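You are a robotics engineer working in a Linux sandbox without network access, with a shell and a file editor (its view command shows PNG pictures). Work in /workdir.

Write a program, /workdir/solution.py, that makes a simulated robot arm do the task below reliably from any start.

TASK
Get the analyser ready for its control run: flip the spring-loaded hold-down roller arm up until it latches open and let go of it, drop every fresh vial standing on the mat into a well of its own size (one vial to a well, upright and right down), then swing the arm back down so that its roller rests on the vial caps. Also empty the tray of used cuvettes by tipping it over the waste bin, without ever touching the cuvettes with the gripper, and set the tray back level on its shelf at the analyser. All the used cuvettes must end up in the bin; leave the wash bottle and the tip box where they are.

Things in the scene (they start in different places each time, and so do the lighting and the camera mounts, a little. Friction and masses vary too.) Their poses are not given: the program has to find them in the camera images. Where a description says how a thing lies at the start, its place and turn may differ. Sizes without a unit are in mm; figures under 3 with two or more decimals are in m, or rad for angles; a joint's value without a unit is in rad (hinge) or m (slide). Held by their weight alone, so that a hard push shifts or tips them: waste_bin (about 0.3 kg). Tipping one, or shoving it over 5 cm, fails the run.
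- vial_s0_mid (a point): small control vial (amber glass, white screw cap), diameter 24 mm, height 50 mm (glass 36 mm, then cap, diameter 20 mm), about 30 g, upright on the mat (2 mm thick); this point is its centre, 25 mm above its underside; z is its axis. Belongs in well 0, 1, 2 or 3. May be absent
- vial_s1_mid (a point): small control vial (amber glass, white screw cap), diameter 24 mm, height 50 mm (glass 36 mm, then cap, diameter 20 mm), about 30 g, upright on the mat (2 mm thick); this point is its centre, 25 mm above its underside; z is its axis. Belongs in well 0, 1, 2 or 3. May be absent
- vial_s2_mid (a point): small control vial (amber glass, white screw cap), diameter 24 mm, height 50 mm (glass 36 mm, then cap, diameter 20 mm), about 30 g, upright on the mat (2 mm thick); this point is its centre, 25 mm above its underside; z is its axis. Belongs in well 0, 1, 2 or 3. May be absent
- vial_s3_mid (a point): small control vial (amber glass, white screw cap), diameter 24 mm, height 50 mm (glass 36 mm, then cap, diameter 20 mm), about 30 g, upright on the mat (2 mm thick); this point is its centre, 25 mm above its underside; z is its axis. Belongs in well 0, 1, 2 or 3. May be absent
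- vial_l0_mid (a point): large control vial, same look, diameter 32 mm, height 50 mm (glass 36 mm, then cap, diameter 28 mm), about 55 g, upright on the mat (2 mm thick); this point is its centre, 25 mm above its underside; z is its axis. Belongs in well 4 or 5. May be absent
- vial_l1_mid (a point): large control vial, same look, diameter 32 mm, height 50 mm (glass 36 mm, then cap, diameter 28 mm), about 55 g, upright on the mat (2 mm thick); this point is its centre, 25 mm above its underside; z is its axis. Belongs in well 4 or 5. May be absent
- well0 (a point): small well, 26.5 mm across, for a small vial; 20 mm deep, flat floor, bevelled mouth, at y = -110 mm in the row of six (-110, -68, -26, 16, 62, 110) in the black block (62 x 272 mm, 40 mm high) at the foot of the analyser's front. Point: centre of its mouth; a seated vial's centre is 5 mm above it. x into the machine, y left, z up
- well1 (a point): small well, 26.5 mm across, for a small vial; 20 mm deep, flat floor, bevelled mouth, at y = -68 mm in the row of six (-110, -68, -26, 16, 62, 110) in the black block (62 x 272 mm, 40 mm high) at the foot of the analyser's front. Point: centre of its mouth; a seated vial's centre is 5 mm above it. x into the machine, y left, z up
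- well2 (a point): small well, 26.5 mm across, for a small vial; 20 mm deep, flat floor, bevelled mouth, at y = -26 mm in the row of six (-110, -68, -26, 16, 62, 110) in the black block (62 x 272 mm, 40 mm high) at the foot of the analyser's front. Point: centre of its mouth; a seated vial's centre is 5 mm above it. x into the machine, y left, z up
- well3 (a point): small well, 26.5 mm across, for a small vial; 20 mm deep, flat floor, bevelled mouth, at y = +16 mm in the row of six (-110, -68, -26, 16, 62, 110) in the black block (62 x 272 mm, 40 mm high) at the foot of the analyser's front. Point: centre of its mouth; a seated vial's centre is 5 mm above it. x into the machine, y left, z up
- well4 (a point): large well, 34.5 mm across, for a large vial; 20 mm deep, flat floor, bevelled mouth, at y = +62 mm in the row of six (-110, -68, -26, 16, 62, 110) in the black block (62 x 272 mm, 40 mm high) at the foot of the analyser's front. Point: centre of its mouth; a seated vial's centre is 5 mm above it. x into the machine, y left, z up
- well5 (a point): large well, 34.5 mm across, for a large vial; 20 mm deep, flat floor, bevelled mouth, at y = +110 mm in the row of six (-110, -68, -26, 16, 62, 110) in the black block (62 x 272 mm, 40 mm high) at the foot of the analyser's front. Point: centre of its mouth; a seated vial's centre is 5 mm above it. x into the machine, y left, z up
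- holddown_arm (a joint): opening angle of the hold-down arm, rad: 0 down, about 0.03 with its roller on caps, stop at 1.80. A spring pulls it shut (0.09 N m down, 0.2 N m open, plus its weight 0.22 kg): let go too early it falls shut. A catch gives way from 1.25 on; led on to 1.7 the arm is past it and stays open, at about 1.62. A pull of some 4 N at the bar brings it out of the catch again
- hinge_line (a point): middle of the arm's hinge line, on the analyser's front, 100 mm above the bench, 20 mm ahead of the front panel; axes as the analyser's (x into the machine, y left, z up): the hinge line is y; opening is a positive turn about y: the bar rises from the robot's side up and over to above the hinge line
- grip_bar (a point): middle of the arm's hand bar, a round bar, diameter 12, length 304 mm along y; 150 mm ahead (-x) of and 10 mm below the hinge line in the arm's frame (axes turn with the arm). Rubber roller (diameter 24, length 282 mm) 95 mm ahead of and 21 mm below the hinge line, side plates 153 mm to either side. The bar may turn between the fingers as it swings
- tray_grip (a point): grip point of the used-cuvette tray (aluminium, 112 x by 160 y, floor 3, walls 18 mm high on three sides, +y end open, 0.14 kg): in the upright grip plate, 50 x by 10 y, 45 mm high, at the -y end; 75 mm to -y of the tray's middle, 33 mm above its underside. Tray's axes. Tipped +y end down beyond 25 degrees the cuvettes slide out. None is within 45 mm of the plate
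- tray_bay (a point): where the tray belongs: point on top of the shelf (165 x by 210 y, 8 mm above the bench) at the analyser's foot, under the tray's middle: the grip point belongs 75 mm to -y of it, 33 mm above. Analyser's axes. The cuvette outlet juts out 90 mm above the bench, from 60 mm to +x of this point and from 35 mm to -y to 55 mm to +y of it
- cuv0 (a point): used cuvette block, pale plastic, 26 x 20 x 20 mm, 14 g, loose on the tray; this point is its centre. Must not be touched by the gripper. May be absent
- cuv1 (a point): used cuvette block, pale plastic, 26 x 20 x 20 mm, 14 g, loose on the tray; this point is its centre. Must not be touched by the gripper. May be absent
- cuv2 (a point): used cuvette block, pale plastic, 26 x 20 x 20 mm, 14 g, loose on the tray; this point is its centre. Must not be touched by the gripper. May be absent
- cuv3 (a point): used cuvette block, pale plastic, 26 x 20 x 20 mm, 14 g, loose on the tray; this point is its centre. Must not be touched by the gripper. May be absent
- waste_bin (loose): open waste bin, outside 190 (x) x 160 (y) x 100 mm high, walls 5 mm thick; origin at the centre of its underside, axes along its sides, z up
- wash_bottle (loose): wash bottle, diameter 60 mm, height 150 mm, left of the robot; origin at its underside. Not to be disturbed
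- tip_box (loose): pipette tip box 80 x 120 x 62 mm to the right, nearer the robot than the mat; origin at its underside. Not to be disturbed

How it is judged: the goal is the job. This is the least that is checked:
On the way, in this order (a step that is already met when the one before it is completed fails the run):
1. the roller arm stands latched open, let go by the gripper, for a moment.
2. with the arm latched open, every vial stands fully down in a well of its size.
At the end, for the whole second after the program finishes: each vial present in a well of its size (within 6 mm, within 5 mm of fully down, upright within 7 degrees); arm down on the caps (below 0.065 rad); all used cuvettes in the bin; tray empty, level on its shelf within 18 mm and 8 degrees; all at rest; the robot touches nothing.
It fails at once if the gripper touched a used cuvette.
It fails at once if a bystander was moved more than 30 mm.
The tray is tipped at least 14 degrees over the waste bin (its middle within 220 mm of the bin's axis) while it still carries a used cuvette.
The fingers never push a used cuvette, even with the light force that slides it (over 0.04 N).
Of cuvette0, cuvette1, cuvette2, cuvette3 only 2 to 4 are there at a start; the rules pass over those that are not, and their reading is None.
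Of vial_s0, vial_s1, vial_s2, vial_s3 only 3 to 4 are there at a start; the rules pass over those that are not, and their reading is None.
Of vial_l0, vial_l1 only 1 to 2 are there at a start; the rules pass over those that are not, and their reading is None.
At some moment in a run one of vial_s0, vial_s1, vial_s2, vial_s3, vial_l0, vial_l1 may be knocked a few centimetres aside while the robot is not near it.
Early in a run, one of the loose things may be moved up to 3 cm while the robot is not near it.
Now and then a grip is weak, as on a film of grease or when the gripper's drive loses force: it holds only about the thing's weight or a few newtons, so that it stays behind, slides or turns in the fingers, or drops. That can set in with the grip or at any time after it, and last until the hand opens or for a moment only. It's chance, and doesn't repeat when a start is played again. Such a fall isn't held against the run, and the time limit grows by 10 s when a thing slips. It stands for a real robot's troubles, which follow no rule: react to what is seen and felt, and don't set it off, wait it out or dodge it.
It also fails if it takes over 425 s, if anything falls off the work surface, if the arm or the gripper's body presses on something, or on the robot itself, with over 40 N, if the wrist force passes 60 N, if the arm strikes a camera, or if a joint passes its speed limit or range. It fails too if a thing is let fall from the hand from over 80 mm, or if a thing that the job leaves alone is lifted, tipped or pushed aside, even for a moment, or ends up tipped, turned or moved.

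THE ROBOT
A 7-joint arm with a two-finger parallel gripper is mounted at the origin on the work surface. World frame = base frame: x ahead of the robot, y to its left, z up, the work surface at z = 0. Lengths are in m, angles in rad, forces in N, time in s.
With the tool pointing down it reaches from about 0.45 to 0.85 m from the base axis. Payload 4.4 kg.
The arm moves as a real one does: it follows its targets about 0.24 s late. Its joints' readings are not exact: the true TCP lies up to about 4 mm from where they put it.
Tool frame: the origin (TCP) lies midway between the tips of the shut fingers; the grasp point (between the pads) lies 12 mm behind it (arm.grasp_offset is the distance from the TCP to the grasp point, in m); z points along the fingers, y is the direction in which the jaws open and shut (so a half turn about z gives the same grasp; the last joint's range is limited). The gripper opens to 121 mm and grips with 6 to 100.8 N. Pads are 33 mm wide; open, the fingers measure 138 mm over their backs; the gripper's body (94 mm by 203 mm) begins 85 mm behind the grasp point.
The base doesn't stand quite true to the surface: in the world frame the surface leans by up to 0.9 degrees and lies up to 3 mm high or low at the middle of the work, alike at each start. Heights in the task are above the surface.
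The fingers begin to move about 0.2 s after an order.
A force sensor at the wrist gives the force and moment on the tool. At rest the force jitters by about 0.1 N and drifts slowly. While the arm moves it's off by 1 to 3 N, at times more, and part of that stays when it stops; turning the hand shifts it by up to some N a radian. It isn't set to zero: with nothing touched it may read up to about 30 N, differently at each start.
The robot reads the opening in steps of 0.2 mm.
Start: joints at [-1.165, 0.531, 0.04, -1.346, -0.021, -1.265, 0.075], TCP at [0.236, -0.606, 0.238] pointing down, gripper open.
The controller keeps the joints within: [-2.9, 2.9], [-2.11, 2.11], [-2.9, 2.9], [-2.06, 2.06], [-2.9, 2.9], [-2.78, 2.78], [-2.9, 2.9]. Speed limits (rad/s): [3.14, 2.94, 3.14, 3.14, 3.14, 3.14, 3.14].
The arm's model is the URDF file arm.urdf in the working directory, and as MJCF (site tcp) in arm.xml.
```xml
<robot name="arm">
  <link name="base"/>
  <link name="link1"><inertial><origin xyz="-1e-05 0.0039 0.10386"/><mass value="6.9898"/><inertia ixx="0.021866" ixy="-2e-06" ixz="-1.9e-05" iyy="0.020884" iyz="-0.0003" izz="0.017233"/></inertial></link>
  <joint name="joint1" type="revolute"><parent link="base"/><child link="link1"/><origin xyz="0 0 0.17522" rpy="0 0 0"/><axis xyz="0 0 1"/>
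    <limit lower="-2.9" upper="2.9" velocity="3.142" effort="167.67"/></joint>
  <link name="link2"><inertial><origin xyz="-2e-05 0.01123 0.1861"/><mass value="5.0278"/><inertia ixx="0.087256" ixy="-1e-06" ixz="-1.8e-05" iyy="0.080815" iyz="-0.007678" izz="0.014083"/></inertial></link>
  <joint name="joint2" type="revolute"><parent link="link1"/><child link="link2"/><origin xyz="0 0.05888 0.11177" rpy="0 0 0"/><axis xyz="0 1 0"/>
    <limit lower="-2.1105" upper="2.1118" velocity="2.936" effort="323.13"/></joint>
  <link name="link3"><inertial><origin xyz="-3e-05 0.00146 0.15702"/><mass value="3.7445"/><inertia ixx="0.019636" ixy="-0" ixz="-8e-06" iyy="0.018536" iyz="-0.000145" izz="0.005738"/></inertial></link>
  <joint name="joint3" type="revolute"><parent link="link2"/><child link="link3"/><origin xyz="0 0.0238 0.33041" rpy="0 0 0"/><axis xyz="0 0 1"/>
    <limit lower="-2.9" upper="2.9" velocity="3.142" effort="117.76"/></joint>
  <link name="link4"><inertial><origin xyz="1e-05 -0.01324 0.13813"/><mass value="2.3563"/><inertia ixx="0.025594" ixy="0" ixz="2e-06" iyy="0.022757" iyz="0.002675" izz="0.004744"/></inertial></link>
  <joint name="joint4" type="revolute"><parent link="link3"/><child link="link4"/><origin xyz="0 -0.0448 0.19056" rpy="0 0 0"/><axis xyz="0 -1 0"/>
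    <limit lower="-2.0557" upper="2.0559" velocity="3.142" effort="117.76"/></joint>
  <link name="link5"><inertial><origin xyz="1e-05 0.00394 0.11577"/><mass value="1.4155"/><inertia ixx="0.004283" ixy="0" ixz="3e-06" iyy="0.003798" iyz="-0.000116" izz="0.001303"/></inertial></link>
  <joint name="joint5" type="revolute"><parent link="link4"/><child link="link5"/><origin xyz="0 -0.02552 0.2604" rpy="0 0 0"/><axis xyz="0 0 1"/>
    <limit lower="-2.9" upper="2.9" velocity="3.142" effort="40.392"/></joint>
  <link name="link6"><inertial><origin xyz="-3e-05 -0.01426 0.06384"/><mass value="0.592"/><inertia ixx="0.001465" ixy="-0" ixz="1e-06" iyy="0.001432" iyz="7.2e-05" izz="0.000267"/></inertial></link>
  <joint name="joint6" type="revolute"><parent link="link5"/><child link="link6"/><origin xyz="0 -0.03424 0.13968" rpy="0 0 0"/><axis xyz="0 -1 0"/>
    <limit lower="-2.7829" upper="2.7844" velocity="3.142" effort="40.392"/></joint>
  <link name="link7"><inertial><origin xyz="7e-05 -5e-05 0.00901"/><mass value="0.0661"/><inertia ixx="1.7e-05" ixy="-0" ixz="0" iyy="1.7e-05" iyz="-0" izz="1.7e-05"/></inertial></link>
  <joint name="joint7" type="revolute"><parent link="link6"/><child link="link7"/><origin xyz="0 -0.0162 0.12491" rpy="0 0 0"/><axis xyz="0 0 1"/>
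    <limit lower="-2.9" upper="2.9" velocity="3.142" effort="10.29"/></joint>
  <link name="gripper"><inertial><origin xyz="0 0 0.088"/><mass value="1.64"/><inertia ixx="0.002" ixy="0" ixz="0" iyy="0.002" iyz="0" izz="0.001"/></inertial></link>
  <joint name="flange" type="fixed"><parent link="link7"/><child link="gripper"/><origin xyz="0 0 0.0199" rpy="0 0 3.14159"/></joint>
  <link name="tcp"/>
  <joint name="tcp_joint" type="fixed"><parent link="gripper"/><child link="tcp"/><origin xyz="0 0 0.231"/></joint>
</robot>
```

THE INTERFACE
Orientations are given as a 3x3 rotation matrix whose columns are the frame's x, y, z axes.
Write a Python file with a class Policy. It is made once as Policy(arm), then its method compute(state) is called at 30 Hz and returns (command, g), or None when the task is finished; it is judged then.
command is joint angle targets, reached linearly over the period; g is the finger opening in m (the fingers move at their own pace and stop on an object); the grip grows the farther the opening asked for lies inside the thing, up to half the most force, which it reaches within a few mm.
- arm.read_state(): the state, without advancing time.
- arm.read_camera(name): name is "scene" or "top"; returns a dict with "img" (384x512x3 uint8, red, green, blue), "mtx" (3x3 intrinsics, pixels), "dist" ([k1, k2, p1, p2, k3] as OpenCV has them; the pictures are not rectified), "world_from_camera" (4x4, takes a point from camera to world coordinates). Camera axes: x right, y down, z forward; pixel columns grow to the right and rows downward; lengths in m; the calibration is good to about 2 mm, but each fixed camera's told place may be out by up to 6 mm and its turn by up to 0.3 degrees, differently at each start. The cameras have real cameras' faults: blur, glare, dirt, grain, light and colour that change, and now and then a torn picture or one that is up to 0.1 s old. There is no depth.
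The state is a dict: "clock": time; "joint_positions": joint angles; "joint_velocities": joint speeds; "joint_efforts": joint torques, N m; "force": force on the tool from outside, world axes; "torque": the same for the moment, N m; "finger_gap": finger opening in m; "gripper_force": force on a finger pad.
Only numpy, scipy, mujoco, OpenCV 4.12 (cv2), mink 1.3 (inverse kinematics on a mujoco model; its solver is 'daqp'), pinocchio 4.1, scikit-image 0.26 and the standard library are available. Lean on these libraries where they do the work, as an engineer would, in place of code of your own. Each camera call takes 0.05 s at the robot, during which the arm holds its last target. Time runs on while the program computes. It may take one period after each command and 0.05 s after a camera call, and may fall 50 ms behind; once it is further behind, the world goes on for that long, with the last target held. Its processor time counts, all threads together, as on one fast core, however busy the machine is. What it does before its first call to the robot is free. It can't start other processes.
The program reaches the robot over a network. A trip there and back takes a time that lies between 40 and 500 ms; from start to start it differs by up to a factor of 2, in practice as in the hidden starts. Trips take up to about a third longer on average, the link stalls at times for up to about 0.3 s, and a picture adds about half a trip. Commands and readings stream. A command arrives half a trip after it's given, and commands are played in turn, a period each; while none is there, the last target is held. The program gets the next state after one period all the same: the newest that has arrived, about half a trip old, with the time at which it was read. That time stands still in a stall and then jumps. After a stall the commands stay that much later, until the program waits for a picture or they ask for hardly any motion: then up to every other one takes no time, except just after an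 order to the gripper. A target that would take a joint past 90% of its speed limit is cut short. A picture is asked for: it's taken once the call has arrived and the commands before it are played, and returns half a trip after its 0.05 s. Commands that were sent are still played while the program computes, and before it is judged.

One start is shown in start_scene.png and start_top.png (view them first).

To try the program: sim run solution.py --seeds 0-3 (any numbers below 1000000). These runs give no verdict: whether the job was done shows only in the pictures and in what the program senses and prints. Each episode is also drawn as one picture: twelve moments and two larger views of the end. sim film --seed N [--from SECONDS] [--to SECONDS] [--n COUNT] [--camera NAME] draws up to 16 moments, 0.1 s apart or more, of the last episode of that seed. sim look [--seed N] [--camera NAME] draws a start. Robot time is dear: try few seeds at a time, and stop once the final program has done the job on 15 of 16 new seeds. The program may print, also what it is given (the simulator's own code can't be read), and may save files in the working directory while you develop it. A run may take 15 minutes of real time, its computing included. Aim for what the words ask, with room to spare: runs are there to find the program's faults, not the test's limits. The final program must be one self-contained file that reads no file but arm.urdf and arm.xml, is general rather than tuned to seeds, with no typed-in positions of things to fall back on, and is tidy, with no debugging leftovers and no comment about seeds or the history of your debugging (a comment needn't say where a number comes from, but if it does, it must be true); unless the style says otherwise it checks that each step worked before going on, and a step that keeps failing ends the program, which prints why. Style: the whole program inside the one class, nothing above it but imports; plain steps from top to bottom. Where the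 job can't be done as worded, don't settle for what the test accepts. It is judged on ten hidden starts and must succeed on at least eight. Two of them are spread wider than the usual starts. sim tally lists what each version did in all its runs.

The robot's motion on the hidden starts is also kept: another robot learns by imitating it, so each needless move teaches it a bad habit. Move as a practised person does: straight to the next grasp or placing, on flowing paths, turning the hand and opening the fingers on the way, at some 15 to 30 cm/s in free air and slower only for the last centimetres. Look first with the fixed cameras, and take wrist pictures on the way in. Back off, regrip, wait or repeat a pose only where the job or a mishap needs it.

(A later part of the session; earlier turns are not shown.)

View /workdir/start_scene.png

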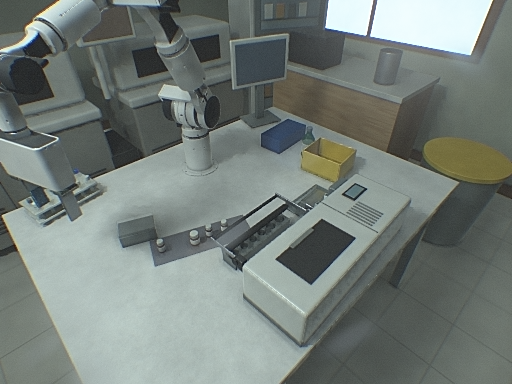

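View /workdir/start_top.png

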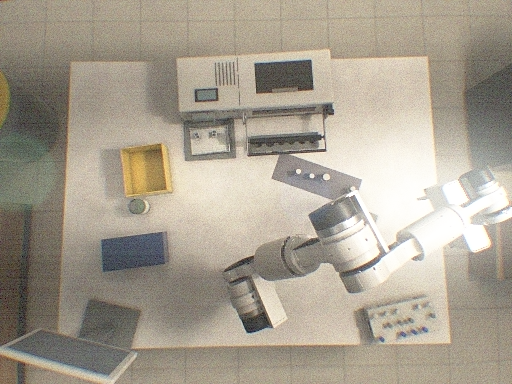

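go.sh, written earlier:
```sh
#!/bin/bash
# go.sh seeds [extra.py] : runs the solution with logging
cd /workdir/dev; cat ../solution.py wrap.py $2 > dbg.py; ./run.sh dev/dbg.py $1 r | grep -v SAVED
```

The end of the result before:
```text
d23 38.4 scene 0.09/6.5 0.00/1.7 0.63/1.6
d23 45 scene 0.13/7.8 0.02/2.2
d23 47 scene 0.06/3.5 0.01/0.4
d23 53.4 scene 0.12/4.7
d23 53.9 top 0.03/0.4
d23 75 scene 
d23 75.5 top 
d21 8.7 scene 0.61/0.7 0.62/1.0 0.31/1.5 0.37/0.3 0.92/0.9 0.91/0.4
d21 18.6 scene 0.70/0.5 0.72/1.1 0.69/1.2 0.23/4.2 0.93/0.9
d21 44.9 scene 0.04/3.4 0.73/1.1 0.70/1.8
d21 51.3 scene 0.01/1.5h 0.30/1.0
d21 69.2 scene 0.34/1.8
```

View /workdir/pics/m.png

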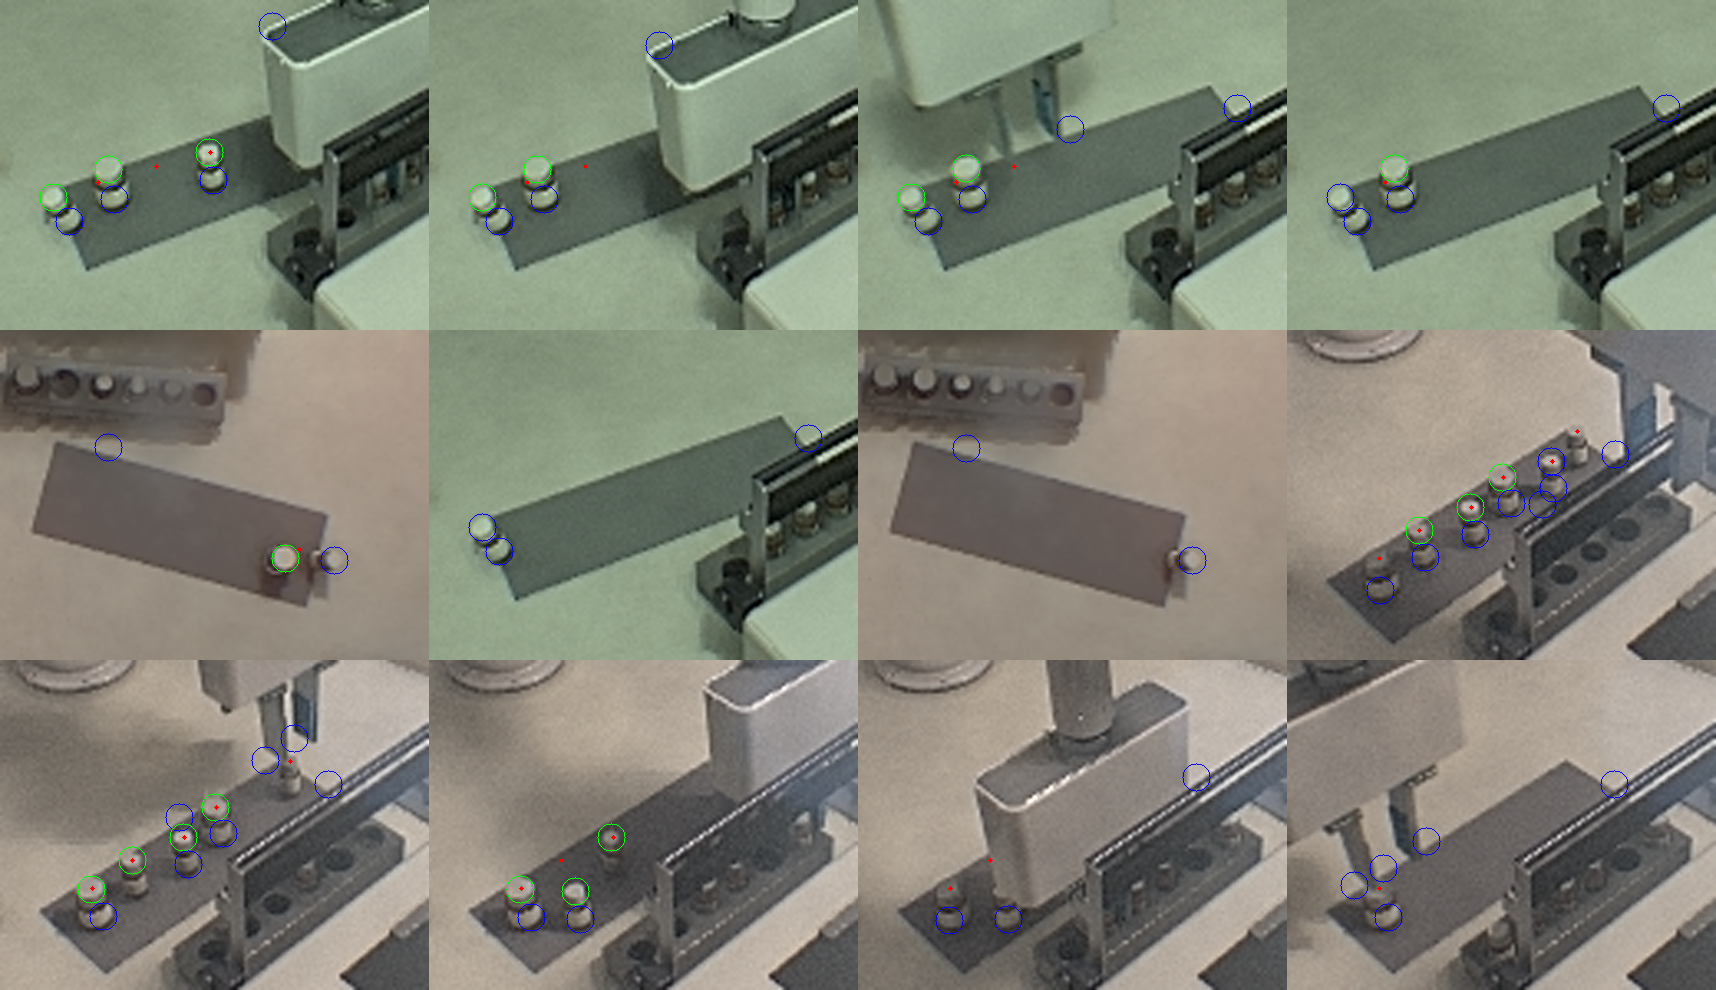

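```bash
cd /workdir/dev; python - <<'E'
from ed import Ed
with Ed() as e:
    e.rep("    # Measured in pictures of many starts.\n","    # Measured over many starts, in pictures and by touch.\n    BASE_TURN = 0.006                               # the arm stands turned this far left of its readings\n")
    e.rep("        self.origin, self.axes = unpack(fit)\n","        self.origin, self.axes = (self.turned(-self.BASE_TURN) @ part for part in unpack(fit))\n")
    e.rep("quality > 0.42 and","quality > 0.28 and")
    e.rep('''            vial["just_seen"] = quality > 0.28 and np.linalg.norm(middle - cap) < 0.004 and self.visible(scene, cap[None])[0]
''','''            in_view = self.visible(scene, cap[None])[0]
            vial["just_seen"] = in_view and quality > 0.28 and np.linalg.norm(middle - cap) < 0.004
            gone |= in_view and quality < 0.15
        return not gone
''')
    e.rep('''shows in their places."""
''','''shows in their places; false if one has plainly gone."""
        gone = False
''')
    e.rep('''        if self.vials:
            self.confirm_vials(self.picture("scene"))
        return True''','''        if self.vials:
            scene = self.picture("scene")
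            if not self.confirm_vials(scene):
                self.list_vials(self.picture("top"), scene)
        return True''')
    e.rep('''            if not vial["just_seen"] and not vial["rechecked"]:''','''            if not vial["just_seen"] and not just_counted:''')
    e.rep('''    def load_a_vial(self, way_out):
        """Moves the next vial into a well; false after a mishap."""''','''    def load_a_vial(self, way_out, just_counted):
        """Moves the next vial into a well; false after a mishap."""''')
    e.rep("self.load_a_vial(way_out)","self.load_a_vial(way_out, just_counted=not way_out)")
    e.rep('''vial["just_seen"], vial["rechecked"] = False, True''','''vial["just_seen"] = False''')
    e.rep('''        self.vials = [other for other in self.vials if other is not vial]
        unloaded''','''        self.vials = [other for other in self.vials if other is not vial]
        unloaded''')
    e.rep('''            print("The vial slipped from the fingers.")
''','''            print("The vial slipped from the fingers.")
            self.vial_count = max(self.vial_count, self.loaded() + len(self.vials) + 1)
''')
    e.rep('''            middle, _, quality, _ = self.fit_cap(top, seat, self.CAP_RADII[size], sized=True)
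            if quality > 0.68 and np.linalg.norm(middle - seat) < 0.003:
''','''            middle, _, quality, white = self.fit_cap(top, seat, self.CAP_RADII[size], sized=True)
            block = self.sample(top["grey"], self.project(top, seat + np.array([[[-0.025, 0, -0.03], [0.026, 0.012, -0.03]]])))
            if quality > 0.25 and white > block.min() and np.linalg.norm(middle - seat) < 0.0035:
''')
    e.rep("len(self.WELLS) - len(self.free_wells)","self.loaded()")
    e.rep("    def load_a_vial(",'''    def loaded(self):
        return len(self.WELLS) - len(self.free_wells)

    def load_a_vial(''')
    e.fn('list_vials','''
    def list_vials(self, top, scene=None):
        """Brings the list of vials to be loaded up to date, and swivels the elbow for the nearest.

        The top camera is the more exact. Where it cannot see, the older list and the scene camera fill in.
        """
        def near(place, things, distance):
            return any(np.linalg.norm(place - thing["place"]) < distance for thing in things)

        older, from_the_side = self.vials, self.find_caps(scene) if scene else []
        self.vials = [cap for cap in self.find_caps(top) if cap["sure"] or near(cap["place"], from_the_side, 0.005)]
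        self.vial_count = max(self.vial_count, self.loaded() + len(self.vials))
        self.vials += [vial for vial in older if not near(vial["place"], self.vials, 0.02)
                       and not self.visible(top, np.array([[*vial["place"], 0.052]]))[0]]
        self.vials += [cap for cap in from_the_side if cap["sure"] and not near(cap["place"], self.vials, 0.045)]
        if scene:
            self.confirm_vials(scene)
        self.swivel_for(*(vial["place"] for vial in self.vials))
''')
E
cat > t12.py <<'E'
from off import *
P=policy()
for n,ty in (('r0',2.7),('r1',6.27),('r3',3.62),('r5',3.62),('d20',.45),('d21',3.82),('d22',3.68),('d23',4.78)):
    p,V,L=replay(P,n); p.hand=np.zeros(8); w=V[2]; p.state=w['rec']['st']; p.feel_bar(-.15); x=p.offset[0]; p.sight_hand(w); a=p.offset*1e3
    p.offset=np.zeros(3); p.offset_cov=np.eye(3)*.012**2; p.feel_bar(-.15); p.sight_hand(w)
    print(n,'truth y %.1f'%(ty-.006*430),a,p.offset*1e3,'%.2f'%p.dbg)
for n in ('d20','d21','d22','d23','r0','r1','r3','r5'):
    p,V,L=replay(P,n); p.arm_angle=1.62
    for i,w in enumerate(V[3:],3):
        if w['name']=='top' and V[i-1]['name']=='scene' and w['rec']['arm_angle']==1.62 or i==4 and n[0]=='d':
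            p.offset=w['rec']['off']; C=p.find_caps(w); S=p.find_caps(V[i-1])
            print(n,'%.0f'%w['rec']['st']['clock'],[(c['place']*1e3).round().tolist()+[c['size'],c['dbg'][0].round(2)] for c in C if not c['sure'] and any(np.linalg.norm(c['place']-s['place'])<.005 for s in S)],end=' wells ')
            for well,size in p.WELLS.items():
                seat=np.array([p.ROW_X,well,.07]); m,_,q,wh=p.fit_cap(w,seat,p.CAP_RADII[size],True); b=p.sample(w['grey'],p.project(w,seat+np.array([[[-0.025,0,-0.03],[0.026,0.012,-0.03]]])))
                if i>4: print('%s%.2f/%.1f/%.1f'%('e' if well in w['rec']['wells'] else 'F',q,wh/b.min(),np.linalg.norm(m-seat)*1e3),end=' ')
            print()
E
python t12.py
```

```text
r0 truth y 0.1 [0.22 0.64 0.05] [ 0.21  2.18 -0.97] 0.65
r1 truth y 3.7 [-2.75  3.02  2.22] [-2.83  4.69  1.93] 0.62
r3 truth y 1.0 [-2.07  1.1   0.29] [-2.1   3.53 -1.3 ] 0.60
r5 truth y 1.0 [-0.75  0.82  0.5 ] [-0.77  2.15 -0.35] 0.56
d20 truth y -2.1 [-3.3  -0.65 -1.39] [-3.34 -0.42 -2.39] 0.50
d21 truth y 1.2 [-2.29  0.73  0.45] [-2.31  1.21  0.23] 0.48
d22 truth y 1.1 [-5.08  1.03  0.39] [-5.14  2.4  -0.61] 0.50
d23 truth y 2.2 [-5.22  0.89 -0.03] [-5.28  2.73 -1.8 ] 0.48
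d20 9 [] wells 
d20 23 [] wells e0.20/0.7/4.1 e0.23/0.7/3.0 F0.96/2.6/0.4 e0.10/0.5/3.8 e0.13/0.6/2.7 e0.15/0.6/5.2 
d21 9 [[-174.0, 134.0, 0.024, np.float64(0.42)]] wells 
d21 21 [] wells e0.09/0.4/3.2 e0.10/0.5/3.4 F0.68/1.7/0.5 e0.01/0.5/1.2 e0.02/0.4/2.5 e0.02/0.5/3.2 
d21 30 [] wells e0.11/0.4/3.4 e0.11/0.5/3.4 F0.68/1.7/0.5 e0.01/0.5/1.4 e0.02/0.4/2.2 e0.03/0.5/3.6 
d21 60 [] wells F0.96/1.6/0.9 e0.09/0.5/3.3 F0.68/1.7/0.5 F0.63/1.9/1.7 F0.96/1.9/1.1 e0.03/0.5/3.9 
d22 9 [[-171.0, 103.0, 0.024, np.float64(0.43)]] wells 
d22 25 [] wells F0.91/2.0/1.0 e0.00/0.5/0.8 e0.00/0.5/0.0 e0.00/0.6/1.4 e0.00/0.7/0.5 e0.00/0.7/1.0 
d23 10 [] wells 
d23 24 [] wells F0.59/1.4/0.6 e0.06/0.6/3.7 e0.02/0.5/1.2 e0.01/0.7/1.0 e0.00/0.8/0.0 e0.00/0.6/0.0 
d23 54 [[-285.0, -273.0, 0.024, np.float64(0.48)]] wells F0.59/1.4/0.6 e0.06/0.6/3.7 F0.75/1.7/1.2 F0.55/1.3/1.4 F0.50/1.1/1.8 e0.00/0.6/0.0 
d23 75 [[-285.0, -273.0, 0.024, np.float64(0.48)]] wells F0.58/1.4/0.6 F0.77/1.4/0.7 F0.75/1.7/1.2 F0.56/1.3/1.4 F0.50/1.1/1.8 e0.00/0.6/0.0 
r0 9 [] wells 
r1 9 [] wells 
r3 9 [] wells 
r5 9 [] wells
```

```bash
cd /workdir/dev; python - <<'E'
from ed import Ed
with Ed() as e:
    e.rep("[0, -0.0036, 0]","[0, -0.0024, 0]"); e.rep("np.zeros(3), 2.0","np.zeros(3), 1.5"); e.rep("trust.mean() > 0.35","trust.mean() > 0.3")
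    e.rep('''        older, from_the_side = self.vials, self.find_caps(scene) if scene else []
        self.vials = [cap for cap in self.find_caps(top) if cap["sure"] or near(cap["place"], from_the_side, 0.005)]
''','''        older, from_above, from_the_side = self.vials, self.find_caps(top), self.find_caps(scene) if scene else []
        self.vials = [cap for cap in from_above if cap["sure"]]
''')
    e.rep('''        if scene:
            self.confirm_vials(scene)
''','''        # Off the mat a white cap shows only faintly; it counts if a vial is missing and both cameras agree.
        for cap in sorted(from_above, key=lambda cap: -cap["quality"]):
            if (self.loaded() + len(self.vials) < self.vial_count and near(cap["place"], from_the_side, 0.005)
                    and not near(cap["place"], self.vials + self.phantoms, 0.022)):
                self.vials.append(cap)
        if scene:
            self.confirm_vials(scene)
''')
    e.rep('''"sure": sure, "dbg"''','''"sure": sure, "quality": quality, "dbg"''')
    e.rep('''        self.vial_count = 4 ''','''        self.phantoms = []                          # seen as vials, but the fingers found nothing there
        self.vial_count = 4 ''')
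    e.rep('''            print("The fingers did not get hold of the vial.")
''','''            print("The fingers did not get hold of the vial.")
            self.phantoms.append(vial)
''')
    e.rep('''        if self.loaded() + len(self.vials) < self.vial_count:
            return self.find_fallen_vial(top)
        return None
''','''        sure = [vial for vial in self.vials if vial["sure"]]
        fallen = self.find_fallen_vial(top, sure) if self.loaded() + len(sure) < self.vial_count else None
        if fallen:
            self.vials = [vial for vial in sure if np.linalg.norm(vial["place"] - fallen["place"]) > 0.024]
        return fallen
''')
    e.rep("def find_fallen_vial(self, top):","def find_fallen_vial(self, top, standing):")
    e.rep('''        for vial in self.vials:
            allowed''','''        for vial in standing:
            allowed''')
s=open('wrap.py').read().replace("def find_fallen_vial(s,v):\n        a=super().find_fallen_vial(v)","def find_fallen_vial(s,*v):\n        a=super().find_fallen_vial(*v)").replace("if x['just_seen'] else","if x.get('just_seen') else")
open('wrap.py','w').write(s)
E
cat > topple.py <<'E'
Wrap=Policy
class Policy(Wrap):
    def job(s):
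        s.look_at_the_bench(); yield from s.open_arm()
        rng=np.random.default_rng(int(s.origin[0]*1e6)); allv=sorted(s.vials,key=lambda v:-v['place'][1]); v=allv[0]
        top=s.on_arm(s.BAR,s.LATCHED); g=s.vial_grasp(v,.001); g[3]=0
        yield from s.move((s.raised(s.hand,.04),.16),(s.pose(top+[-.06,0,.03],s.hand[6],yaw=-1.3),.27),(s.raised(g,.06),.27),(g,.08))
        yield from s.grip(v['size'])
        h=s.pose([-.2+rng.uniform(-.02,.02),v['place'][1]+.02,.07],s.hand[6],yaw=rng.uniform(-1,1),roll=-.75)
        yield from s.move((s.raised(s.hand,.06),.16),(s.raised(h,.03),.2),(h,.1)); yield from s.release(.06); yield from s.hold(.5)
        fallen=yield from s.take_stock()
        s.vials=[]
        if fallen:
            s.vials=[]; yield from s.stand_up(fallen,[]); yield from s.take_stock()
E
./go.sh 24-27 topple.py
```

```text
seed 24: ran (19.66 s, 0.62 s of it while the program computed)
  peaks (forces smoothed over 0.04 s; joint_speed as a share of its limit): {'wrist_N': 14.04, 'joint_speed': 0.68}
  printed:
    0.7 list sw 0.35 s(-245,-19)? s(-235,-128)? L(-231,-74)? s(-223,-237)? s(-210,-183)?
    5.4   corr [-4.59  0.    0.  ] [0.4  4.06 4.06] acc 0.4
    5.4   corr [-4.55  2.18  1.41] [0.78 2.06 2.06] trust 0.53
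    7.5 release peak 13 F [-5.1  1.8 -5.9] gap 11.4 f 16.7
    9.0 up True [19.41 90.04 29.  ]
    9.0 list sw 0.35 s(-245,-19) s(-235,-128) L(-231,-74) s(-223,-237) s(-210,-183)
    14.0 release peak 7 F [-0.4  0.6  0.1] gap 23.4 f 18.3
    18.1 list sw 0.35 s(-235,-128) L(-231,-74) s(-223,-237) s(-210,-183) s(-199,9)
seed 25: ran (20.01 s, 0.39 s of it while the program computed)
  peaks (forces smoothed over 0.04 s; joint_speed as a share of its limit): {'wrist_N': 28.04, 'joint_speed': 0.68}
  printed:
    0.8 list sw 0.73 L(-230,-26)? s(-226,31)? s(-210,-83)? s(-192,-186)? L(-185,-131)?
    5.3   corr [-4.94  0.    0.  ] [0.4  4.06 4.06] acc 0.4
    5.3   corr [-4.91 -1.46 -2.12] [0.79 2.39 2.28] trust 0.42
    7.2 release peak 29 F [  7.2  -6.2 -23.3] gap 11.5 f 27.6
    9.1 up True [ 73.25 115.45  40.  ]
    9.1 list sw 0.73 L(-230,-26) s(-226,31) s(-210,-83) s(-192,-186) L(-185,-131)
    14.4 release peak 7 F [ 1.2 -0.2  0.2] gap 23.4 f 15.6
    18.5 list sw 0.73 L(-230,-26) s(-210,-83) s(-199,55) s(-192,-186) L(-185,-131)
seed 26: ran (19.38 s, 0.56 s of it while the program computed)
  peaks (forces smoothed over 0.04 s; joint_speed as a share of its limit): {'wrist_N': 17.89, 'joint_speed': 0.53}
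  printed:
    0.8 list sw 0.73 L(-230,-105)? s(-225,-54)? s(-206,57)? s(-202,110)? s(-197,168)?
    5.3   corr [-3.77  0.    0.  ] [0.4  4.06 4.06] acc 0.4
    5.3   corr [-3.72  0.37 -0.96] [0.78 1.97 2.19] trust 0.51
    7.3 release peak 18 F [  1.4  -0.2 -15.9] gap 11.5 f 26.7
    8.9 up True [ 38.09 101.31  40.  ]
    8.9 list sw 0.73 L(-230,-105) s(-225,-54) s(-206,56) s(-202,110) s(-196,168)
    14.2 release peak 6 F [-0.4  1.1 -0.2] gap 23.4 f 16.4
    17.8 list sw 0.95 L(-230,-105) s(-225,-54) s(-212,192) s(-206,56) s(-202,110)
seed 27: ran (37.88 s, 3.63 s of it while the program computed)
  peaks (forces smoothed over 0.04 s; joint_speed as a share of its limit): {'wrist_N': 33.24, 'joint_speed': 0.7}
  printed:
    0.9 list sw 0.68 s(-260,28)? s(-256,-32)? s(-231,78)?
    5.5   corr [-0.77  0.    0.  ] [0.4  4.06 4.06] acc 0.4
    5.5   corr [-0.7   1.3  -0.86] [0.79 2.12 2.4 ] trust 0.50
    7.6 release peak 14 F [  0.7   2.5 -11.2] gap 11.4 f 20.8
    9.4 up True [ 55.4  108.85  38.  ]
    9.4 list sw 0.68 L(-332,-184) s(-260,29) s(-256,-32) s(-231,78)
    14.6 release peak 6 F [ 0.6 -0.1 -1.4] gap 23.4 f 16.7
    18.7 list sw 0.68 L(-332,-184) s(-260,28) s(-256,-32)
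    18.7 fallen {'place': array([-0.16,  0.12]), 'heading': np.float64(4.014257279586958), 'size': 0.024} 0.8568238
    23.2 grip True gap 23.6 f 16.8 yaw 0.87
    24.9 release peak 8 F [-1.5 -0.8  0.1] gap 23.6 f 22.4
    30.9 release peak 15 F [ 1.4 -2.  -0.3] gap 23.4 f 17.0
    35.0 list sw 0.68 L(-332,-184) s(-256,-33) s(-237,58)
    35.0 fallen {'place': array([-0.27, -0.  ]), 'heading': np.float64(1.2217304763960306), 'size': 0.024} 0.7548523
seed 24 drawn, picture: /workdir/pics/film_37_24.png
seed 25 drawn, picture: /workdir/pics/film_37_25.png
seed 26 drawn, picture: /workdir/pics/film_37_26.png
seed 27 drawn, picture: /workdir/pics/film_37_27.png
4 run
```

```bash
cd /workdir && cat -n solution.py | sed -n 1,440p
```

```bash
cd /workdir && cat -n solution.py | sed -n 440,900p
```

```bash
cd /workdir/dev && cat go.sh wrap.py ed.py off.py drop.py topple.py; ls ../pics pics | tail -30; cd ..; sim tally | tail -30
```

```text
     1	import cv2
     2	import mink
     3	import mujoco
     4	import numpy as np
     5	from scipy.ndimage import convolve1d, maximum_filter
     6	from scipy.optimize import least_squares
     7	from scipy.spatial.transform import Rotation
     8	
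     9	
    10	class Policy:
    11	    """Loads the control vials into the analyser and empties its cuvette tray.
    12	
    13	    Places are in the analyser's frame, which the cameras find at the start: the origin is on the
    14	    bench under the middle of the hinge line, x points into the machine, y left and z up.
    15	    A hand pose is [x, y, z, yaw, roll, pitch, finger gap, swivel] of the TCP. With its three angles
    16	    zero the fingers point down and the jaws move along y. The swivel swings the elbow to the left,
    17	    which lets the hand come nearer to the robot's base.
    18	    """
    19	
    20	    PERIOD = 1 / 30
    21	    FAST, BRISK, NEAR, SLOW = 0.27, 0.16, 0.08, 0.045   # hand speeds, m/s
    22	    TURN_RATE = 1.5                                 # rad/s
    23	    TRIES = 4
    24	
    25	    # Measured over many starts, in pictures and by touch.
    26	    BASE_TURN = 0.006                               # the arm stands turned this far left of its readings
    27	    BENCH_LEAN, BENCH_HEIGHT = (-0.0066, -0.0073, 0.0), -0.0013    # rotation vector; height at x = 0.6
    28	    FOCAL_ERROR = 0.0036
    29	    BODY_SEEN_AT = np.array([0, -0.0024, 0])        # where the gripper's body shows, from where it is
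    30	    LID = 0.1504
    31	    HATCH = (0.0752, 0.1949, -0.1115, 0.1078, LID)                 # x from, x to, y from, y to, z
    32	    DISPLAY = (0.0552, 0.1051, 0.2524, 0.3421, LID + 0.001)
    33	    SHELF = (-0.1469, 0.0181, 0.2014, 0.4114, 0.008)
    34	
    35	    ROW_X, BLOCK_TOP, WELL_DEPTH = -0.095, 0.040, 0.020
    36	    SMALL, LARGE = 0.024, 0.032                     # vial diameters
    37	    WELLS = {0.110: LARGE, 0.062: LARGE, 0.016: SMALL, -0.026: SMALL, -0.068: SMALL, -0.110: SMALL}
    38	    CAP_RADII = {SMALL: 0.0094, LARGE: 0.0135}      # as the caps' tops show in pictures
    39	    MAT_TOP, VIAL_HEIGHT = 0.002, 0.050
    40	    BAR, ROLLER = (-0.150, -0.010), (-0.095, -0.021)    # x and z from the hinge line, arm down
    41	    HINGE_Z, LATCHED, ON_CAPS = 0.100, 1.62, 0.03
    42	    BAR_SIZE, BAR_OPENING = 0.012, 0.046
    43	    TRAY_SHUT, TRAY_OPENING = 0.0095, 0.036
    44	    SQUEEZE = 0.001                                 # grips with about 15 N
    45	    GRIP_HEIGHT = 0.024                             # fingertips above a vial's underside
    46	    BAY = np.array([-0.0645, 0.306, 0.008])
    47	
    48	    class GiveUp(Exception):
    49	        """A step keeps failing."""
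    50	
    51	    def __init__(self, arm):
    52	        self.arm = arm
    53	        model = mujoco.MjModel.from_xml_path("arm.xml")
    54	        self.ordered, self.measured = mink.Configuration(model), mink.Configuration(model)
    55	        self.reach = mink.FrameTask("tcp", "site", 1.0, 0.5)
    56	        self.elbow = mink.PostureTask(model, [0, 0, 0.02, 0, 0, 0, 0])
    57	        self.limits = [mink.ConfigurationLimit(model),
    58	                       mink.VelocityLimit(model, {f"joint{i}": 2.2 for i in range(1, 8)})]
    59	        self.state = None
    60	        self.hand = None                            # the hand pose ordered last
    61	        self.origin, self.axes = None, None         # the analyser's frame in the world
    62	        self.cameras = {}                           # name: corrected (place, axes) in that frame
    63	        self.offset = np.zeros(3)                   # true TCP less the TCP by the joint readings
    64	        self.offset_cov = np.eye(3) * 0.004 ** 2
    65	        self.swivel = 0.0
    66	        self.arm_angle = 0.0
    67	        self.vials = []                             # those still to be loaded
    68	        self.phantoms = []                          # seen as vials, but the fingers found nothing there
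    69	        self.vial_count = 4                         # there are at least four in all
    70	        self.free_wells = dict(self.WELLS)
    71	        self.steps = self.job()
    72	
    73	    def compute(self, state):
    74	        self.state = state
    75	        try:
    76	            return next(self.steps, None)
    77	        except self.GiveUp as reason:
    78	            print("Stopped:", reason)
    79	            return None
    80	
    81	    # ------------------------------------------------------------------ the job
    82	
    83	    def job(self):
    84	        self.look_at_the_bench()
    85	        yield from self.open_arm()
    86	        yield from self.load_vials()
    87	        view = yield from self.close_arm()
    88	        yield from self.empty_tray(view)
    89	        print("Done.")
    90	
    91	    def look_at_the_bench(self):
    92	        for _ in range(self.TRIES):
    93	            views = [self.picture("scene"), self.picture("top")]
    94	            if self.find_analyser(views):
    95	                break
    96	        else:
    97	            raise self.GiveUp("the cameras do not show the analyser")
    98	        joints = self.state["joint_positions"]
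    99	        tcp, axes = self.hand_frame(joints)
   100	        self.ordered.update(joints)
   101	        self.hand = np.r_[tcp, Rotation.from_matrix(axes * [1, -1, -1]).as_euler("ZXY"), self.state["finger_gap"], -joints[2]]
   102	        self.list_vials(views[1])
   103	
   104	    def open_arm(self):
   105	        """Leads the arm up by its bar, past the catch, and lets go."""
   106	        def at_bar(angle, gap):
   107	            # The bar rolls along a pad towards the fingertips as it turns, so the hand rises with it.
   108	            depth = 0.023 - 0.005 * min(angle, 1.1)
   109	            return self.pose(self.on_arm(self.BAR, angle) - [0, 0, depth], gap, yaw=-np.pi / 2)
   110	
   111	        for _ in range(self.TRIES):
   112	            start = at_bar(0, self.BAR_OPENING)
   113	            yield from self.move((self.raised(start, 0.05), self.FAST), (start, self.NEAR))
   114	            if not (yield from self.grip(self.BAR_SIZE)):
   115	                yield from self.move((self.raised(start, 0.05), self.NEAR))
   116	                continue
   117	            view = self.picture("scene")
   118	            self.feel_bar(start[0])
   119	            self.sight_hand(view)
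   120	            arc = [(at_bar(angle, self.hand[6]), self.BRISK) for angle in np.linspace(0, 1.71, 30)]
   121	            yield from self.move(*arc, until=self.hand_is_empty)
   122	            yield from self.release(self.BAR_OPENING)
   123	            scene, top = self.picture("scene"), self.picture("top")
   124	            if self.arm_is_up(top):
   125	                self.arm_angle = self.LATCHED
   126	                self.list_vials(top, scene)
   127	                return
   128	            print("The arm fell shut; taking hold again.")
   129	            yield from self.move((self.raised(self.hand, 0.04), self.NEAR))
   130	        raise self.GiveUp("the hold-down arm does not stay open")
   131	
   132	    def load_vials(self):
   133	        """Takes the vials from left to right, which keeps the rest in the scene camera's view."""
   134	        top = self.on_arm(self.BAR, self.LATCHED)
   135	        way_out = [(self.raised(self.hand, 0.04), self.BRISK),
   136	                   (self.pose(top + [-0.06, 0, 0.03], self.hand[6], yaw=-1.3), self.FAST)]
   137	        fallen, mishaps = None, 0
   138	        while self.vials or self.loaded() < self.vial_count:
   139	            if self.vials:
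   140	                if (yield from self.load_a_vial(way_out, just_counted=not way_out)):
   141	                    way_out = [(self.raised(self.hand, 0.04), self.BRISK)]
   142	                    continue
   143	            elif fallen:
   144	                yield from self.stand_up(fallen, way_out)
   145	            elif mishaps > 1 and not way_out:
   146	                raise self.GiveUp("a vial is missing, or lies where the hand cannot get at it")
   147	            mishaps += 1
   148	            if mishaps > 3 * self.TRIES:
   149	                raise self.GiveUp("not every vial could be put into a well")
   150	            fallen = yield from self.take_stock()
   151	            way_out = []
   152	
   153	    def loaded(self):
   154	        return len(self.WELLS) - len(self.free_wells)
   155	
   156	    def load_a_vial(self, way_out, just_counted):
   157	        """Moves the next vial into a well; false after a mishap."""
   158	        vial = max(self.vials, key=lambda vial: vial["place"][1] + 0.06 * vial["just_seen"])
   159	        if not vial["just_seen"]:
   160	            yield from self.move(*way_out, (self.pose([*vial["place"], 0.095], vial["size"] + 0.012), self.FAST))
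   161	            way_out = []
   162	            self.confirm_vials(self.picture("scene"))
   163	            if not vial["just_seen"] and not just_counted:
   164	                print("A vial is not seen where it stood.")
   165	                return False
   166	
   167	        # While the hand's offset across the jaws is unsure, it comes down a little to one side.
   168	        unsure = self.offset_cov[1, 1] > 0.0009 ** 2
   169	        grasp = self.vial_grasp(vial, aside=0.003 if unsure else 0)
   170	        yield from self.move(*way_out, (self.raised(grasp, 0.055), self.FAST), (self.raised(grasp, 0.02), self.BRISK), (grasp, self.NEAR))
   171	        self.vials = [other for other in self.vials if other is not vial]
   172	        unloaded = self.state["force"]
   173	        if unsure:
   174	            yield from self.feel_vial(vial)
   175	        if not (yield from self.grip(vial["size"])):
   176	            print("The fingers did not get hold of the vial.")
   177	            self.phantoms.append(vial)
   178	            yield from self.release(grasp[6])
   179	            return False
   180	        tcp, axes = self.hand_frame(self.state["joint_positions"])
   181	        in_hand = (vial["place"] - tcp[:2]) @ axes[:2, 0]
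   182	
   183	        well = max(y for y, size in self.free_wells.items() if size == vial["size"])
   184	        mouth = self.pose([self.ROW_X - in_hand, well, self.BLOCK_TOP + self.GRIP_HEIGHT], self.hand[6])
   185	        lifted = self.raised(self.hand, 0.072)
   186	        met_rim = False
   187	
   188	        def watch():
   189	            nonlocal met_rim
   190	            height = self.hand_frame(self.state["joint_positions"])[0][2] - mouth[2]
   191	            met_rim |= self.hand[2] < mouth[2] and -0.005 < height < 0.02 and self.state["force"][2] - unloaded[2] > 7
   192	            return self.hand_is_empty()
   193	
   194	        yield from self.move((lifted, self.BRISK), (self.raised(mouth, 0.034), self.FAST),
   195	                             (self.raised(mouth, 0.005), self.NEAR), (self.raised(mouth, -0.016), self.SLOW), until=watch)
   196	        yield from self.hold(1.5, until=lambda: watch() or self.has_arrived())
   197	        if self.hand_is_empty():
   198	            print("The vial slipped from the fingers.")
   199	            self.vial_count = max(self.vial_count, self.loaded() + len(self.vials) + 1)
   200	            return False
   201	        push = (self.state["force"] - unloaded) @ self.axes
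   202	        if met_rim and push[2] > 7:
   203	            # It has slid up between the fingers, so they go lower to stand it on the mat again.
   204	            print("The vial stuck on the rim of the well.")
   205	            self.offset_cov = self.offset_cov + np.eye(3) * 0.002 ** 2
   206	            yield from self.move((self.raised(mouth, 0.034), self.BRISK), (lifted, self.FAST),
   207	                                 (self.raised(lifted, -0.06), self.BRISK), (self.raised(lifted, -0.086), self.SLOW))
   208	            yield from self.release(grasp[6])
   209	            return False
   210	        wall = self.hand_frame(self.state["joint_positions"])[0][1]
   211	
   212	        yield from self.release(vial["size"] + 0.006)
   213	        if abs(push[1]) > 3.5:
   214	            self.correct_hand([0, 1, 0], well - np.sign(push[1]) * 0.0013 - wall, 0.0005)
   215	        del self.free_wells[well]
   216	        if self.vials:
   217	            scene = self.picture("scene")
   218	            if not self.confirm_vials(scene):
   219	                self.list_vials(self.picture("top"), scene)
   220	        return True
   221	
   222	    def vial_grasp(self, vial, aside):
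   223	        """The grasp on the glass that turns the hand least while the fingers clear the neighbours."""
   224	        others = [other for other in self.vials if other is not vial]
   225	        place, gap = np.r_[vial["place"], self.MAT_TOP + self.GRIP_HEIGHT], vial["size"] + 0.011 + 2 * aside
   226	        grasps = [self.pose(place + aside * self.turned(yaw)[:, 1], gap, yaw=yaw) for yaw in np.radians(np.arange(-90, 91, 10))]
   227	        return max(grasps, key=lambda grasp: min(self.finger_room(grasp, others), 0.004) - 0.001 * abs(grasp[3]))
   228	
   229	    def finger_room(self, grasp, vials=()):
   230	        """The least distance from the open fingers to the well block's front and to these vials."""
   231	        things = [(vial["place"], vial["size"] / 2) for vial in vials]
   232	        things += [((self.ROW_X - 0.031, y), 0) for y in np.linspace(-0.136, 0.136, 69)]
   233	        places, radii = map(np.array, zip(*things))
   234	        local = abs((places - grasp[:2]) @ self.turned(grasp[3])[:2, :2])
   235	        return (np.linalg.norm(np.maximum(local - [0.0165, grasp[6] / 2 + 0.0085], 0), axis=1) - radii).min()
   236	
   237	    def take_stock(self):
   238	        """After a mishap: moves aside and sees afresh where the vials are. Returns a fallen one, if any."""
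   239	        clear = self.raised(self.hand, max(0.12 - self.hand[2], 0))
   240	        yield from self.move((clear, self.BRISK), (self.pose([-0.16, 0.3, 0.19], 0.04), self.FAST))
   241	        yield from self.hold(0.3)
   242	        scene, top = self.picture("scene"), self.picture("top")
   243	        for well, size in list(self.free_wells.items()):
   244	            seat = np.array([self.ROW_X, well, self.BLOCK_TOP - self.WELL_DEPTH + self.VIAL_HEIGHT])
   245	            middle, _, quality, white = self.fit_cap(top, seat, self.CAP_RADII[size], sized=True)
   246	            block = self.sample(top["grey"], self.project(top, seat + np.array([[[-0.025, 0, -0.03], [0.026, 0.012, -0.03]]])))
   247	            if quality > 0.25 and white > block.min() and np.linalg.norm(middle - seat) < 0.0035:
   248	                del self.free_wells[well]
   249	        self.vials = []
   250	        self.list_vials(top, scene)
   251	        for vial in self.vials:
   252	            vial["just_seen"] = False
   253	        sure = [vial for vial in self.vials if vial["sure"]]
   254	        fallen = self.find_fallen_vial(top, sure) if self.loaded() + len(sure) < self.vial_count else None
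   255	        if fallen:
   256	            self.vials = [vial for vial in sure if np.linalg.norm(vial["place"] - fallen["place"]) > 0.024]
   257	        return fallen
   258	
   259	    def stand_up(self, vial, way_out):
   260	        """Lays a fallen vial where there is room, takes it with the hand leaning, and turns it upright."""
   261	        size, heading = vial["size"], vial["heading"]
   262	        along, across, _ = self.turned(heading).T
   263	        low, opening = np.r_[vial["place"], 0.006], size + 0.011
   264	        spot = np.array([-0.24, -0.13 - self.origin[1], 0.006])
   265	        self.swivel_for(vial["place"], spot[:2])
   266	
   267	        yaw = (heading + np.pi / 2) % np.pi - np.pi / 2
   268	        grasps = [self.pose(low + slide * along, opening, yaw=yaw) for slide in (-0.007, 0.003, -0.017, 0.013)]
   269	        grasps += [self.pose(low + shift * across, 0.061, yaw=heading % np.pi - np.pi / 2) for shift in (0.011, -0.011)]
   270	        grasp = next((grasp for grasp in grasps if self.finger_room(grasp) > 0.0015), None)
   271	        if grasp is None:
   272	            raise self.GiveUp("a fallen vial lies too close to the well block")
   273	        by_its_ends = grasp[6] > opening
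   274	        yield from self.move(*way_out, (self.raised(grasp, 0.09), self.FAST), (self.raised(grasp, 0.03), self.BRISK), (grasp, self.NEAR))
   275	        if not (yield from self.grip(self.VIAL_HEIGHT if by_its_ends else size)):
   276	            yield from self.release(grasp[6])
   277	            return
   278	        if by_its_ends:
   279	            yield from self.move((self.hand - 0.04 * np.eye(8)[0], self.NEAR))
   280	            yield from self.release(grasp[6])
   281	            return
   282	
   283	        # Cap to the right. Leaning 45 degrees that way, half a turn of the hand stands the vial up.
   284	        yaw = -np.pi / 2 if np.cos(heading - yaw) > 0 else np.pi / 2
   285	        lean = -yaw / 2
   286	        laid = self.pose(spot - [0, (grasp[:2] - vial["place"]) @ along[:2], 0], self.hand[6], yaw=yaw)
   287	        yield from self.move((self.raised(self.hand, 0.05), self.BRISK), (self.raised(laid, 0.05), self.FAST),
   288	                             (self.raised(laid, 0.015), self.BRISK), (laid, self.SLOW), until=self.hand_is_empty)
   289	        yield from self.release(opening)
   290	        leaning = self.pose([spot[0], spot[1] + 0.008, 0.017], opening, yaw=yaw, pitch=lean)
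   291	        yield from self.move((self.raised((self.hand + leaning) / 2, 0.004), self.NEAR), (leaning, self.NEAR))
   292	        if (yield from self.grip(size)):
   293	            upright = self.pose([spot[0], spot[1], 0.020], self.hand[6], yaw=-yaw, pitch=-lean)
   294	            yield from self.move((self.raised(self.hand, 0.04), self.BRISK), (self.raised(upright, 0.04), self.FAST),
   295	                                 (upright, self.SLOW), until=self.hand_is_empty)
   296	        yield from self.release(opening)
   297	
   298	    def close_arm(self):
   299	        """Pulls the arm out of its catch and lowers it onto the caps; returns the last top picture."""
   300	        def at_bar(angle, gap):
   301	            return self.pose(self.on_arm(self.BAR, angle) - [0, 0, 0.021], gap, yaw=-np.pi / 2)
   302	
   303	        self.swivel = 0.0
   304	        for _ in range(self.TRIES):
   305	            start = at_bar(self.LATCHED, self.BAR_OPENING)
   306	            way_up = [(self.pose([self.hand[0] - 0.01, self.hand[1], 0.11], self.hand[6], yaw=self.hand[3]), self.BRISK),
   307	                      (self.pose([-0.11, self.hand[1] / 2, 0.18], self.BAR_OPENING, yaw=-0.2), self.FAST),
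   308	                      (self.pose([-0.06, 0, 0.28], self.BAR_OPENING, yaw=-1.3), self.FAST)] if self.hand[2] < 0.21 else []
   309	            yield from self.move(*way_up, (self.raised(start, 0.055), self.FAST), (start, self.NEAR))
   310	            if (yield from self.grip(self.BAR_SIZE)):
   311	                self.feel_bar(start[0])
   312	                angles = np.linspace(self.LATCHED, self.ON_CAPS + 0.005, 30)
   313	                yield from self.move(*[(at_bar(angle, self.hand[6]), self.BRISK if angle > 0.15 else self.SLOW) for angle in angles],
   314	                                     until=self.hand_is_empty)
   315	            yield from self.release(self.BAR_OPENING)
   316	            scene, top = self.picture("scene"), self.picture("top")
   317	            if not self.arm_is_up(top):
   318	                self.arm_angle = self.ON_CAPS
   319	                if self.roller_rise(scene) > 0.004:
   320	                    raise self.GiveUp("the roller stands too high: a vial is not right down in its well")
   321	                return top
   322	            print("The arm is still up; taking hold again.")
   323	        raise self.GiveUp("the hold-down arm does not come down")
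   324	
   325	    def empty_tray(self, view):
   326	        """Tips the tray over the bin and sets it back, until it is seen empty and in its bay."""
   327	        full = None
   328	        for tries_left in range(self.TRIES, -1, -1):
   329	            view, tray = self.look_for(self.find_tray, "the tray", view)
   330	            contrast = self.cuvette_contrast(view, tray)
   331	            empty = full is not None and contrast < 0.62 * full
   332	            full = full or contrast
   333	            if empty and np.linalg.norm(tray[:2] - self.BAY[:2]) < 0.010 and abs(tray[2]) < 0.09:
   334	                return
   335	            if not tries_left:
   336	                raise self.GiveUp("the tray does not get empty and back into its bay")
   337	            pour = [] if empty else self.pouring_poses(self.look_for(self.find_bin, "the waste bin", view)[1])
   338	            yield from self.carry_tray(tray, pour)
   339	            yield from self.release(self.TRAY_OPENING)
   340	            clear = self.raised(self.hand, max(0.14 - self.hand[2], 0))
   341	            yield from self.move((clear, self.FAST), (self.pose([-0.13, 0.06, 0.17], self.TRAY_OPENING), self.FAST))
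   342	            yield from self.hold(0.3)
   343	            view = None
   344	
   345	    def carry_tray(self, tray, pour):
   346	        """Takes the tray by its plate, goes through the pouring poses and sets it down in its bay."""
   347	        def way_up(place, yaw):
   348	            # The tray is drawn out from under the cuvette outlet before it rises.
   349	            steps = ((0, self.BAY[2]), (0, 0.022), (0.035, 0.055), (0.035, 0.135))
   350	            return [self.tray_hold(place - [out, 0], height, yaw) for out, height in steps]
   351	
   352	        def set_down(way):
   353	            legs = zip(way, (self.SLOW, self.BRISK, self.FAST, self.FAST))
   354	            return list(legs)[::-1]
   355	
   356	        up, home = way_up(tray[:2], tray[2]), way_up(self.BAY[:2], 0)
   357	        grasp = self.with_gap(up[0], self.TRAY_OPENING)
   358	        clear = self.raised(self.hand, max(0.13 - self.hand[2], 0))
   359	        yield from self.move((clear, self.BRISK), (self.raised(grasp, 0.125), self.FAST),
   360	                             (self.raised(grasp, 0.03), self.FAST), (grasp, self.NEAR))
   361	        if not (yield from self.grip(0.010, self.TRAY_SHUT)):
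   362	            print("The fingers did not get hold of the tray.")
   363	            return
   364	        if not pour:
   365	            yield from self.move((up[1], self.NEAR), *set_down(home[:2]), until=self.hand_is_empty)
   366	            return
   367	
   368	        def weak_on_the_way_up():
   369	            return self.state["gripper_force"] < 8 and up[0][2] + 0.003 < self.hand[2] < up[3][2]
   370	
   371	        legs = zip(up[1:] + pour, (self.NEAR, self.BRISK, self.BRISK, self.FAST, self.NEAR, self.NEAR))
   372	        yield from self.move(*legs, until=lambda: weak_on_the_way_up() or self.hand_is_empty())
   373	        if weak_on_the_way_up() and not self.hand_is_empty():
   374	            print("The grip on the tray went weak; setting it down to take it again.")
   375	            yield from self.move(*set_down([pose for pose in up if pose[2] < self.hand[2]]), until=self.hand_is_empty)
   376	            return
   377	        yield from self.hold(0.5, until=self.hand_is_empty)
   378	        yield from self.move((pour[1], self.FAST), (pour[0], self.FAST), *set_down(home), until=self.hand_is_empty)
   379	        if self.hand_is_empty():
   380	            print("The tray slipped from the fingers.")
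   381	
   382	    def pouring_poses(self, bin_middle):
   383	        """The tray tipping about its open end over the bin, turned as far as the arm's reach asks."""
   384	        for yaw in np.arange(0, 0.9, 0.1):
   385	            lip = bin_middle - 0.025 * self.turned(yaw)[:2, 1]
   386	            poses = [self.tray_hold(lip, height, yaw, tilt, lip=True) for height, tilt in ((0.17, 0), (0.135, 0.4), (0.11, 0.8))]
   387	            wrists = [pose[:3] + Rotation.from_euler("ZXY", pose[3:6]).apply([0, 0, 0.376]) for pose in poses]
   388	            reach = np.linalg.norm(self.origin + wrists @ self.axes.T - [0, 0, 0.287], axis=1)
   389	            if reach.min() > 0.505 and reach.max() < 0.87:
   390	                return poses
   391	        raise self.GiveUp("the waste bin is out of reach")
   392	
   393	    def look_for(self, find, what, view):
   394	        """A top picture, the given one if it serves, and what `find` finds in it."""
   395	        for _ in range(self.TRIES):
   396	            view = view or self.picture("top")
   397	            found = find(view)
   398	            if found is not None:
   399	                return view, found
   400	            view = None
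   401	        raise self.GiveUp(f"the top camera does not show {what}")
   402	
   403	    def tray_hold(self, place, height, yaw, tilt=0.0, lip=False):
   404	        """The hand pose that holds the underside of the tray's middle, or of its open end, at a place."""
   405	        fingertips = np.array([-0.002, -0.155 if lip else -0.075, 0.017])
   406	        tcp = [*place, height] + Rotation.from_euler("ZX", [yaw, -tilt]).apply(fingertips)
   407	        return self.pose(tcp, self.TRAY_SHUT, yaw=yaw, roll=-tilt)
   408	
   409	    # ------------------------------------------------------------------ moving and gripping
   410	
   411	    def pose(self, tcp, gap, yaw=0.0, roll=0.0, pitch=0.0):
   412	        return np.array([*tcp, yaw, roll, pitch, gap, self.swivel])
   413	
   414	    @staticmethod
   415	    def raised(pose, by):
   416	        return pose + by * np.eye(8)[2]
   417	
   418	    @staticmethod
   419	    def with_gap(pose, gap):
   420	        return np.r_[pose[:6], gap, pose[7]]
   421	
   422	    def order(self, pose):
   423	        """The command for one period."""
   424	        self.hand = pose
   425	        axes = self.axes @ Rotation.from_euler("ZXY", pose[3:6]).as_matrix() * [1, -1, -1]
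   426	        tcp = self.origin + self.axes @ (pose[:3] - self.offset)
   427	        self.reach.set_target(mink.SE3.from_rotation_and_translation(mink.SO3.from_matrix(axes), tcp))
   428	        self.elbow.set_target(np.array([0, 0, -pose[7], 0, 0, 0, 0]))
   429	        for _ in range(2):
   430	            velocity = mink.solve_ik(self.ordered, [self.reach, self.elbow], self.PERIOD / 2, "daqp", 1e-5, limits=self.limits)
   431	            self.ordered.integrate_inplace(velocity, self.PERIOD / 2)
   432	        return self.ordered.q, pose[6]
   433	
   434	    def move(self, *legs, until=None):
   435	        """One flowing move through (pose, speed) legs; `until` can break it off."""
   436	        poses, times = [self.hand], [0.0]
   437	        for pose, speed in legs:
   438	            change = pose - poses[-1]
   439	            times.append(times[-1] + max(np.linalg.norm(change[:3]) / speed, np.linalg.norm(change[3:6]) / self.TURN_RATE, 1e-3))
   440	            poses.append(pose)
```

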